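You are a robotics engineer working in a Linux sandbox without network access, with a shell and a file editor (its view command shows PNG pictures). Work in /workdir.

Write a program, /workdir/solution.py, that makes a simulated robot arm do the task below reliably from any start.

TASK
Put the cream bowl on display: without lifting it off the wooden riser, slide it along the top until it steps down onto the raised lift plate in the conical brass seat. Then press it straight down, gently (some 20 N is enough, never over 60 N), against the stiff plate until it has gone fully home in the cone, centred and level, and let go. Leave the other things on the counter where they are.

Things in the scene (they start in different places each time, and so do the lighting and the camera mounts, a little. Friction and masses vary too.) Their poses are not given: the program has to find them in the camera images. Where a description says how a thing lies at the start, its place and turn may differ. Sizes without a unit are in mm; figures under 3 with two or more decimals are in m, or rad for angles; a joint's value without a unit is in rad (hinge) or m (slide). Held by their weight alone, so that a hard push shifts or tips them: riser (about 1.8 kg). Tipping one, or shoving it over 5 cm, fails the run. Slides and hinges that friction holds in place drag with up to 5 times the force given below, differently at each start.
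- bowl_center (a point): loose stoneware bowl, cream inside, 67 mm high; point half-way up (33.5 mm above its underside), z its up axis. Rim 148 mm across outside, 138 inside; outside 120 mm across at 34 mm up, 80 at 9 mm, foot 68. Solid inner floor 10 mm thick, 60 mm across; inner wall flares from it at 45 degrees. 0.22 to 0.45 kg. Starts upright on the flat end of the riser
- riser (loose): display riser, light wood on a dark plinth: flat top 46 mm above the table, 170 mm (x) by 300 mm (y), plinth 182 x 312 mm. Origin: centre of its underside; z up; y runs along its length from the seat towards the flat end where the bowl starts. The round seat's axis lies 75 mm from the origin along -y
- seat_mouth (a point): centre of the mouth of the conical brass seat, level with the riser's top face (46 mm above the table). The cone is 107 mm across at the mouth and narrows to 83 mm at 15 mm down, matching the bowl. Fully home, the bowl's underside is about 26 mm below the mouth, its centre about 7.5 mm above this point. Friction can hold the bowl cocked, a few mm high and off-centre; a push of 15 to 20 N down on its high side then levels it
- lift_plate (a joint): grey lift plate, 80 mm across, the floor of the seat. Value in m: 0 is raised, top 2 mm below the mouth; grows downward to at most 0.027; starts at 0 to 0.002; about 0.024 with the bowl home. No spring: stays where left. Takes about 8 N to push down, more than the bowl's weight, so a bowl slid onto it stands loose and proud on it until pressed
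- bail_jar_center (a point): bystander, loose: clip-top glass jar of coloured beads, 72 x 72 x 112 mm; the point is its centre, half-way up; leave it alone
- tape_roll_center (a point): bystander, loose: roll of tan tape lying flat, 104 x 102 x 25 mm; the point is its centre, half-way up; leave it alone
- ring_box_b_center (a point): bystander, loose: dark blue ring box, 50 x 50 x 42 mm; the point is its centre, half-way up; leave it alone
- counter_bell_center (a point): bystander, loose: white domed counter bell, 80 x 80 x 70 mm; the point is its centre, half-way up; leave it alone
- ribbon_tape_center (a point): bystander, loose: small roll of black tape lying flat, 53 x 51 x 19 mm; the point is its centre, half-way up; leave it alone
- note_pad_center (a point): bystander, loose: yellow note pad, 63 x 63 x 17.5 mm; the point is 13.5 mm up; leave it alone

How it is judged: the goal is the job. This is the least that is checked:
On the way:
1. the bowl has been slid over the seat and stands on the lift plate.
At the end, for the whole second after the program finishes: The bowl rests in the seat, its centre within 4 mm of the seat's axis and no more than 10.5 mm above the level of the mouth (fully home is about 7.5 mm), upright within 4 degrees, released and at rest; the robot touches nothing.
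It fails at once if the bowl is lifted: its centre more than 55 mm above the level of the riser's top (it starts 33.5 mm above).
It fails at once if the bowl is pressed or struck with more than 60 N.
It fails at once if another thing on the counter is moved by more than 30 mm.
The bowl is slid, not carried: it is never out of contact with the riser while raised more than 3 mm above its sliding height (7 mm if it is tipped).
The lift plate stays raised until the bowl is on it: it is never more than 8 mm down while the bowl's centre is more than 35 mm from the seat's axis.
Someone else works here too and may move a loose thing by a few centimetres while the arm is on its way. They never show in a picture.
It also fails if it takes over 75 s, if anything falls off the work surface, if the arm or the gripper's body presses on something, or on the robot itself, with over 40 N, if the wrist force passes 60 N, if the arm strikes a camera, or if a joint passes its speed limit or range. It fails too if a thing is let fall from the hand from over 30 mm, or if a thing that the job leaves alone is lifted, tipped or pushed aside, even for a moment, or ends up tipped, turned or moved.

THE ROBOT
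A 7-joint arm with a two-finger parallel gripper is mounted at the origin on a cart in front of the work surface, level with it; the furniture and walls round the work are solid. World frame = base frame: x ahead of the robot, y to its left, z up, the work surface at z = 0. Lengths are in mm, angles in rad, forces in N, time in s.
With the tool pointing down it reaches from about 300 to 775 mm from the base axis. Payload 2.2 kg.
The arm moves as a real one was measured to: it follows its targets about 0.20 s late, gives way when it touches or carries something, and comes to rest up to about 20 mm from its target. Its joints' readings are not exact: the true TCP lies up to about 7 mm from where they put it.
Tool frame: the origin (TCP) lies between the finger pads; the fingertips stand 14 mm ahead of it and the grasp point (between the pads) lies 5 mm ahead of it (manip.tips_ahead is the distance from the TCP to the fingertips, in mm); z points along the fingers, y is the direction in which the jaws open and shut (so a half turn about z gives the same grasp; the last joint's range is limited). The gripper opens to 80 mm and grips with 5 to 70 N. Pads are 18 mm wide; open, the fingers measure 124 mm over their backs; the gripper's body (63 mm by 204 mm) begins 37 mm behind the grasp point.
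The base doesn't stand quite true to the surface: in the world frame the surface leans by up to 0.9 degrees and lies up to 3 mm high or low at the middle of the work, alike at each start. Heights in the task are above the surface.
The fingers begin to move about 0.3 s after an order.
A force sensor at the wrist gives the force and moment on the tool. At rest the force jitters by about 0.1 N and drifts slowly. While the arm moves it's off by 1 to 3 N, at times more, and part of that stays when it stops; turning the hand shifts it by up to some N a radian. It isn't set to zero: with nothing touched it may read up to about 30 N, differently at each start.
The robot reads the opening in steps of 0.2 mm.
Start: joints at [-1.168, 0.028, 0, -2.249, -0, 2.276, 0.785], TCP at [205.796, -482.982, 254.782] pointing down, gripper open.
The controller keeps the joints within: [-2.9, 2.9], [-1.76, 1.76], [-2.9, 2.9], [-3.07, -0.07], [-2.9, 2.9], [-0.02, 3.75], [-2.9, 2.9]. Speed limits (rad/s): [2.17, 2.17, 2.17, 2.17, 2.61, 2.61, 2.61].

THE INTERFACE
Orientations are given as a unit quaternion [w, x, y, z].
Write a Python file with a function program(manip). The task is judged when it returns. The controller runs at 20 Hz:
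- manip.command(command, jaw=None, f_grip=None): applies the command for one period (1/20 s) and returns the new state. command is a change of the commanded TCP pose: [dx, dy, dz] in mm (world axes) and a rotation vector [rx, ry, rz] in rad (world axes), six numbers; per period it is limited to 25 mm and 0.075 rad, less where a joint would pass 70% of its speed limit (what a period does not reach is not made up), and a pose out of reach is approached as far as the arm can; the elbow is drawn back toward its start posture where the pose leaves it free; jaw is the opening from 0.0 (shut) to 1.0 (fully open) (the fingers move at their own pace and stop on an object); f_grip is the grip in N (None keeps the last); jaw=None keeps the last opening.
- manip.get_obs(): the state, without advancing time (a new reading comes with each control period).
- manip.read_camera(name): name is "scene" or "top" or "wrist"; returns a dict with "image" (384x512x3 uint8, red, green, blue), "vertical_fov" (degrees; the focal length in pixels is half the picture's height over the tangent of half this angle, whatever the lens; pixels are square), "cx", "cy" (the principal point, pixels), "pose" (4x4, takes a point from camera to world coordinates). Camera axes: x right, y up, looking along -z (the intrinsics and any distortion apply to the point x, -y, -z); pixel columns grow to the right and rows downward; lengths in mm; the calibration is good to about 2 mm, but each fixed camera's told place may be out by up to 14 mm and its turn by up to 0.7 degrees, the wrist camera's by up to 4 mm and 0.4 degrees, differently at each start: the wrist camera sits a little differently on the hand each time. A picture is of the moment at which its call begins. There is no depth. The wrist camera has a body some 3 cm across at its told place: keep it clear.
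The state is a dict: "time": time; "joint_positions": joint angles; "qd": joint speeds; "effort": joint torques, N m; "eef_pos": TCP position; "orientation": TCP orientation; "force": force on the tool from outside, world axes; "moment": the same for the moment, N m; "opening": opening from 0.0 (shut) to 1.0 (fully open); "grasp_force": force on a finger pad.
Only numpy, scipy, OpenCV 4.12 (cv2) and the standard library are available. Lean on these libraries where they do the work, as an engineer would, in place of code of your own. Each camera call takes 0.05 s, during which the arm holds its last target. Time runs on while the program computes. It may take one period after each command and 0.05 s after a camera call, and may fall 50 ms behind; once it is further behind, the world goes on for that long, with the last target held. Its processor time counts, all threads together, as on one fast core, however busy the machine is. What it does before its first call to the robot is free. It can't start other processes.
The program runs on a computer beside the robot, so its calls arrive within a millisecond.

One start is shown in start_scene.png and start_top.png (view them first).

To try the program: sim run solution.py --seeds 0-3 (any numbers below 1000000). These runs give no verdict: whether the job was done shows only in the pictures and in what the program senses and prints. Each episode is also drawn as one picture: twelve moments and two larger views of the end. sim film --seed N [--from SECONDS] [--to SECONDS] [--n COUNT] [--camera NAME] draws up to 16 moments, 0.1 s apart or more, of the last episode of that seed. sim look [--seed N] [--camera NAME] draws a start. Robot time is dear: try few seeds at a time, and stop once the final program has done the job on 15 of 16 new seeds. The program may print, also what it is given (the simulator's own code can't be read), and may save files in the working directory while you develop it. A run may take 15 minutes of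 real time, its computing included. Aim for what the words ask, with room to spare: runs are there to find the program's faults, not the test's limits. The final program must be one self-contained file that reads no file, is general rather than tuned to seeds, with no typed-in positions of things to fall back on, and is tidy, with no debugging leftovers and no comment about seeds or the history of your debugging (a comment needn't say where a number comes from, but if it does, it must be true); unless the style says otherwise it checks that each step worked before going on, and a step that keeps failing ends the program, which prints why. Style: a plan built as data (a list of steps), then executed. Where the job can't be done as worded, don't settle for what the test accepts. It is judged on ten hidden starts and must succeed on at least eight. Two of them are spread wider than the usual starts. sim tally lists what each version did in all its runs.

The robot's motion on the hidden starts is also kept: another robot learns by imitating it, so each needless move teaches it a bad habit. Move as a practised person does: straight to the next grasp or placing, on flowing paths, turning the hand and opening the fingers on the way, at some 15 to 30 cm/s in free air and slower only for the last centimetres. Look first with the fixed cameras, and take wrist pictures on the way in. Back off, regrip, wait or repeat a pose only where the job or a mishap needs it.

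View /workdir/start_scene.png

View /workdir/start_top.png

```bash
cd /workdir; ls -la; sim --help; sim run --help; sim look --help; sim film --help; nproc; python3 -V
```

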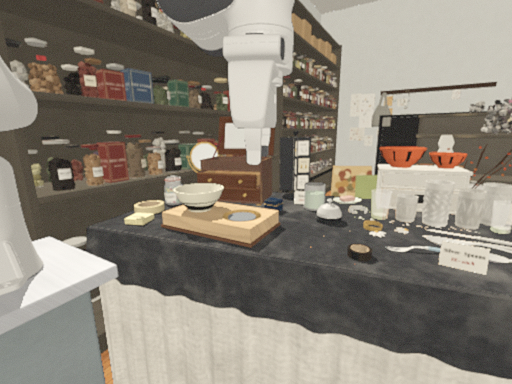

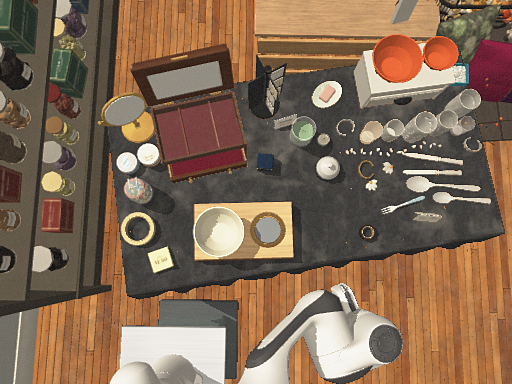

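```text
total 704
drwxr-xr-x  3 agent agent   4096 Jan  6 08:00 .
drwxr-xr-x 23 root  root    4096 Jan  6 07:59 ..
drwxr-xr-x  2 agent agent   4096 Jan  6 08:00 pics
-rw-r--r--  1 agent agent 332005 Jan  1  1970 start_scene.png
-rw-r--r--  1 agent agent 370401 Jan  1  1970 start_top.png
usage: sim [-h] {run,look,film,tally} ...

positional arguments:
  {run,look,film,tally}

options:
  -h, --help            show this help message and exit
usage: sim run [-h] [--seeds SEEDS] [--film] program

positional arguments:
  program

options:
  -h, --help     show this help message and exit
  --seeds SEEDS
  --film
usage: sim look [-h] [--seed SEED] [--camera CAMERA]

options:
  -h, --help       show this help message and exit
  --seed SEED
  --camera CAMERA
usage: sim film [-h] [--seed SEED] [--from START] [--to STOP] [--n N]
                [--camera CAMERA]

options:
  -h, --help       show this help message and exit
  --seed SEED
  --from START
  --to STOP
  --n N
  --camera CAMERA
4
Python 3.13.15
```

```bash
cd /workdir; mkdir -p d; cat > grab.py <<'E'
import pickle, numpy as np, os, glob
def program(manip):
    o=manip.get_obs()
    c={n:manip.read_camera(n) for n in ("scene","top","wrist")}
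    k=len(glob.glob('/workdir/d/s*.pkl'))
    import time
    pickle.dump((o,c),open('d/s_%d.pkl'%(int(abs(c['top']['pose'][0][3])*1000)),'wb'))
    np.set_printoptions(precision=3,suppress=True)
    print(o, manip.tips_ahead,[a for a in dir(manip) if a[0]!='_'])
    for n in c: print(n,{k:v for k,v in c[n].items() if k!='image'})
E
time sim run grab.py --seeds 0-1; ls d pics
```

```text
seed 0: ran (1.45 s)
  peaks (forces smoothed over 0.04 s; joint_speed as a share of its limit): {'wrist_N': 0.05, 'joint_speed': 0.0}
  printed:
    {'time': 0.0, 'joint_positions': array([-1.168,  0.033,  0.   , -2.25 , -0.   ,  2.276,  0.785]), 'qd': array([-0.001, -0.   , -0.001,  0.   ,  0.001,  0.001, -0.   ]), 'effort': array([ -0.043, -30.185,   0.039,  21.746,   0.473,   2.561,   0.084]), 'eef_pos': array([ 205.315, -481.831,  251.015]), 'orientation': array([-0.002,  0.834, -0.551, -0.003]), 'force': array([  3.356,   6.289, -10.523]), 'moment': array([ 0.193, -0.012,  0.053]), 'grasp_force': 0.0, 'opening': 0.9987577639751553} 13.6 ['IKError', 'command', 'get_obs', 'read_camera', 'tips_ahead']
    scene {'vertical_fov': 72.78579950669909, 'cx': 251.8652519474784, 'cy': 191.0803175779601, 'pose': array([[   0.536,    0.225,   -0.814, -132.246],
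           [  -0.843,    0.091,   -0.53 , -711.592],
           [  -0.045,    0.97 ,    0.238,  276.56 ],
           [   0.   ,    0.   ,    0.   ,    1.   ]])}
    top {'vertical_fov': 47.92339248831398, 'cx': 254.33550831408087, 'cy': 191.65508899920357, 'pose': array([[  -0.003,    0.99 ,   -0.14 ,  390.172],
           [  -1.   ,   -0.004,   -0.005, -239.15 ],
           [  -0.006,    0.14 ,    0.99 , 1379.551],
           [   0.   ,    0.   ,    0.   ,    1.   ]])}
    wrist {'vertical_fov': 70.79746960600292, 'cx': 250.52512451572852, 'cy': 188.4435458847194, 'pose': array([[  -0.92 ,    0.37 ,    0.127,  211.624],
           [  -0.391,   -0.87 ,   -0.301, -553.823],
           [  -0.001,   -0.327,    0.945,  329.421],
           [   0.   ,    0.   ,    0.   ,    1.   ]])}
seed 1: ran (1.45 s)
  peaks (forces smoothed over 0.04 s; joint_speed as a share of its limit): {'wrist_N': 0.05, 'joint_speed': 0.0}
  printed:
    {'time': 0.0, 'joint_positions': array([-1.168,  0.033,  0.   , -2.251,  0.   ,  2.276,  0.785]), 'qd': array([-0.001,  0.   ,  0.001,  0.001,  0.001,  0.001,  0.   ]), 'effort': array([ -0.038, -30.153,   0.054,  21.785,   0.502,   2.574,   0.083]), 'eef_pos': array([ 205.312, -481.834,  250.999]), 'orientation': array([-0.002,  0.834, -0.551, -0.003]), 'force': array([ 0.892, -6.111, -2.717]), 'moment': array([ 0.014, -0.006,  0.006]), 'grasp_force': 0.0, 'opening': 0.9987577639751553} 13.6 ['IKError', 'command', 'get_obs', 'read_camera', 'tips_ahead']
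    scene {'vertical_fov': 72.78579950669909, 'cx': 251.8652519474784, 'cy': 191.0803175779601, 'pose': array([[   0.543,    0.209,   -0.813, -112.629],
           [  -0.84 ,    0.119,   -0.53 , -690.835],
           [  -0.014,    0.971,    0.24 ,  271.659],
           [   0.   ,    0.   ,    0.   ,    1.   ]])}
    top {'vertical_fov': 47.92339248831398, 'cx': 254.33550831408087, 'cy': 191.65508899920357, 'pose': array([[  -0.019,    0.993,   -0.116,  380.022],
           [  -1.   ,   -0.02 ,   -0.006, -246.742],
           [  -0.008,    0.116,    0.993, 1368.69 ],
           [   0.   ,    0.   ,    0.   ,    1.   ]])}
    wrist {'vertical_fov': 70.79746960600292, 'cx': 250.52512451572852, 'cy': 188.4435458847194, 'pose': array([[  -0.92 ,    0.37 ,    0.127,  211.623],
           [  -0.391,   -0.87 ,   -0.301, -553.824],
           [  -0.001,   -0.327,    0.945,  329.424],
           [   0.   ,    0.   ,    0.   ,    1.   ]])}
2 run
d:
s_380021.pkl
s_390172.pkl

pics:

real	0m12.103s
user	0m0.040s
sys	0m0.004s
```

```bash
cd /workdir; rm d/*; cat > grab.py <<'E'
import pickle, glob
def program(manip):
    o=manip.get_obs()
    c={n:manip.read_camera(n) for n in ("scene","top","wrist")}
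    f='d/s_%d.pkl'%(int(abs(c['top']['pose'][0][3])*1000))
    pickle.dump((o,c),open(f,'wb')); print(f)
E
sim run grab.py --seeds 0-11 > g.log; python3 - <<'E'
import re,os,pickle,cv2,numpy as np
fs=re.findall(r'd/s_\d+.pkl',open('g.log').read())
T=[];S=[]
for i,f in enumerate(fs):
    os.rename(f,f'd/start{i}.pkl'); o,c=pickle.load(open(f'd/start{i}.pkl','rb'))
    T.append(c['top']['image']);S.append(c['scene']['image'])
for n,L in(('T',T),('S',S)):
    cv2.imwrite(f'pics/{n}.png',np.vstack([np.hstack(L[i:i+3]) for i in range(0,12,3)])[...,::-1])
E
ls pics . 
```

View /workdir/pics/T.png

View /workdir/pics/S.png

```text
.:
d
g.log
grab.py
pics
start_scene.png
start_top.png

pics:
S.png
T.png
```

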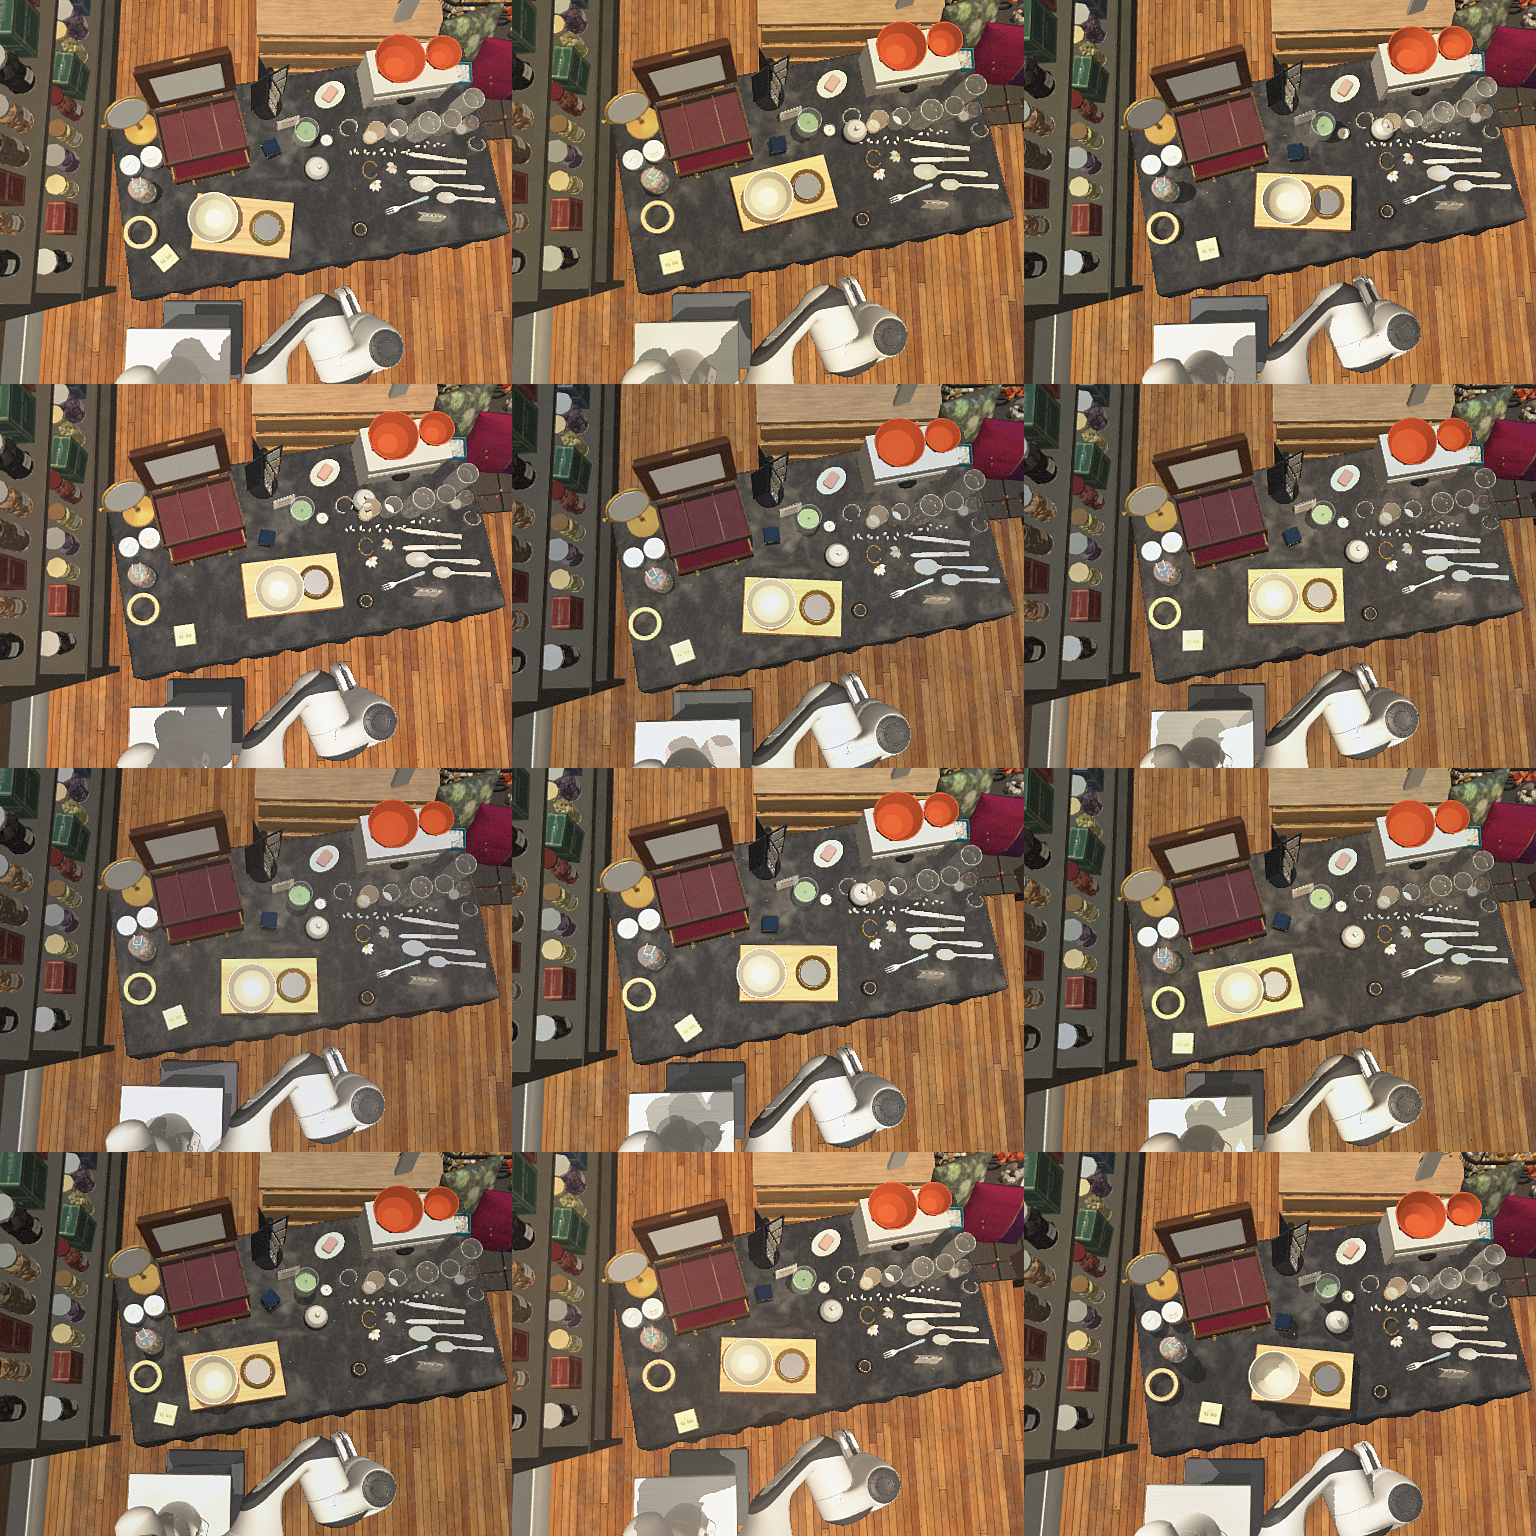

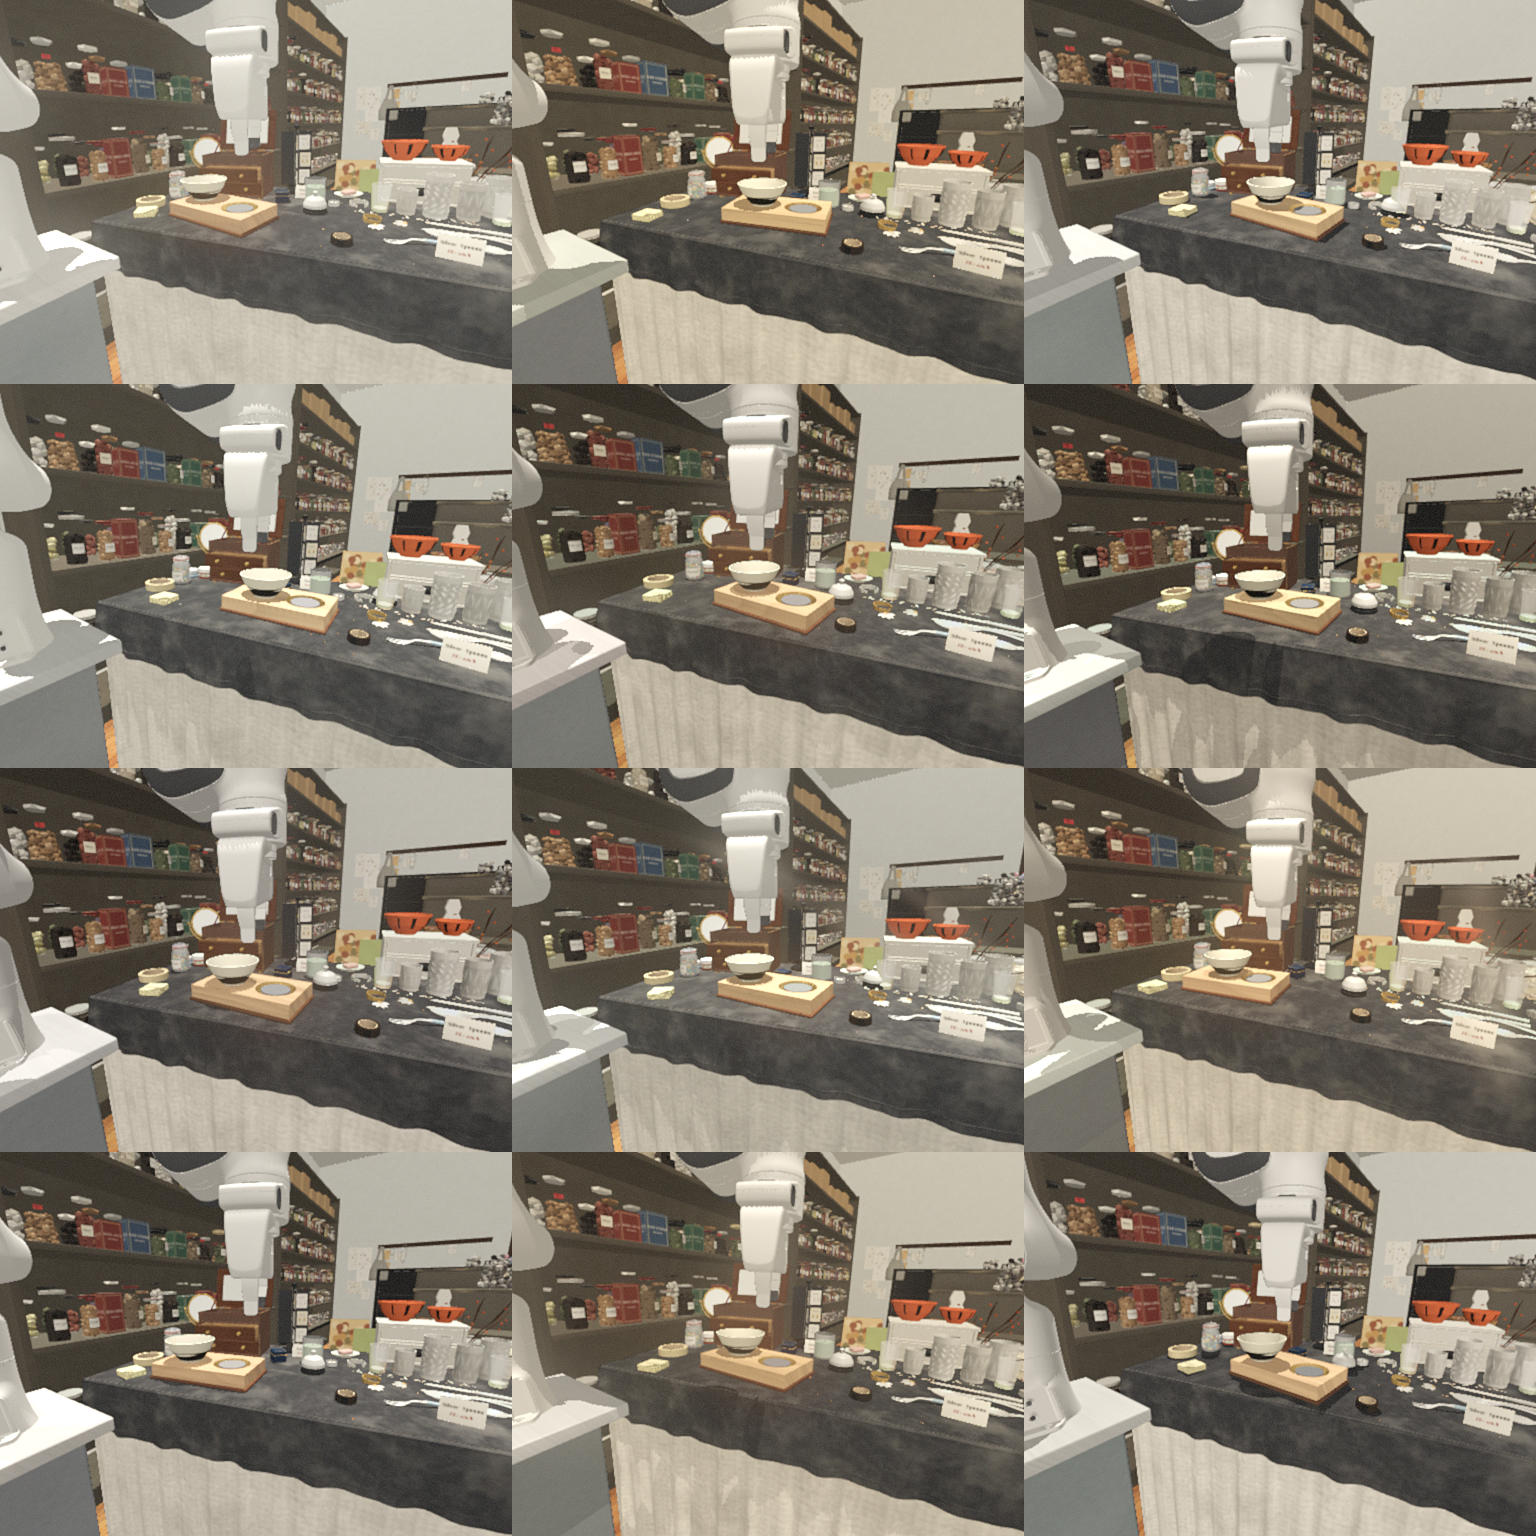

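```bash
cd /workdir; cat > t1.py <<'E'
import pickle,cv2,numpy as np
def project(c,P):
    T=np.asarray(c['pose']);q=(P-T[:3,3])@T[:3,:3];f=192/np.tan(np.radians(c['vertical_fov'])/2)
    return np.stack([c['cx']+f*q[...,0]/-q[...,2],c['cy']+f*q[...,1]/q[...,2]],-1)
L=[]
for i in range(12):
    o,c=pickle.load(open(f'd/start{i}.pkl','rb'));c=c['top']
    X,Y=np.meshgrid(np.arange(660,260,-1.),np.arange(120,-400,-1.),indexing='ij')
    uv=project(c,np.stack([X,Y,0*X+46],-1)).astype('f4')
    L.append(cv2.remap(c['image'],uv[...,0],uv[...,1],cv2.INTER_CUBIC))
cv2.imwrite('pics/R.png',np.vstack([np.hstack(L[i:i+3]) for i in range(0,12,3)])[...,::-1])
E
python3 t1.py
```

View /workdir/pics/R.png

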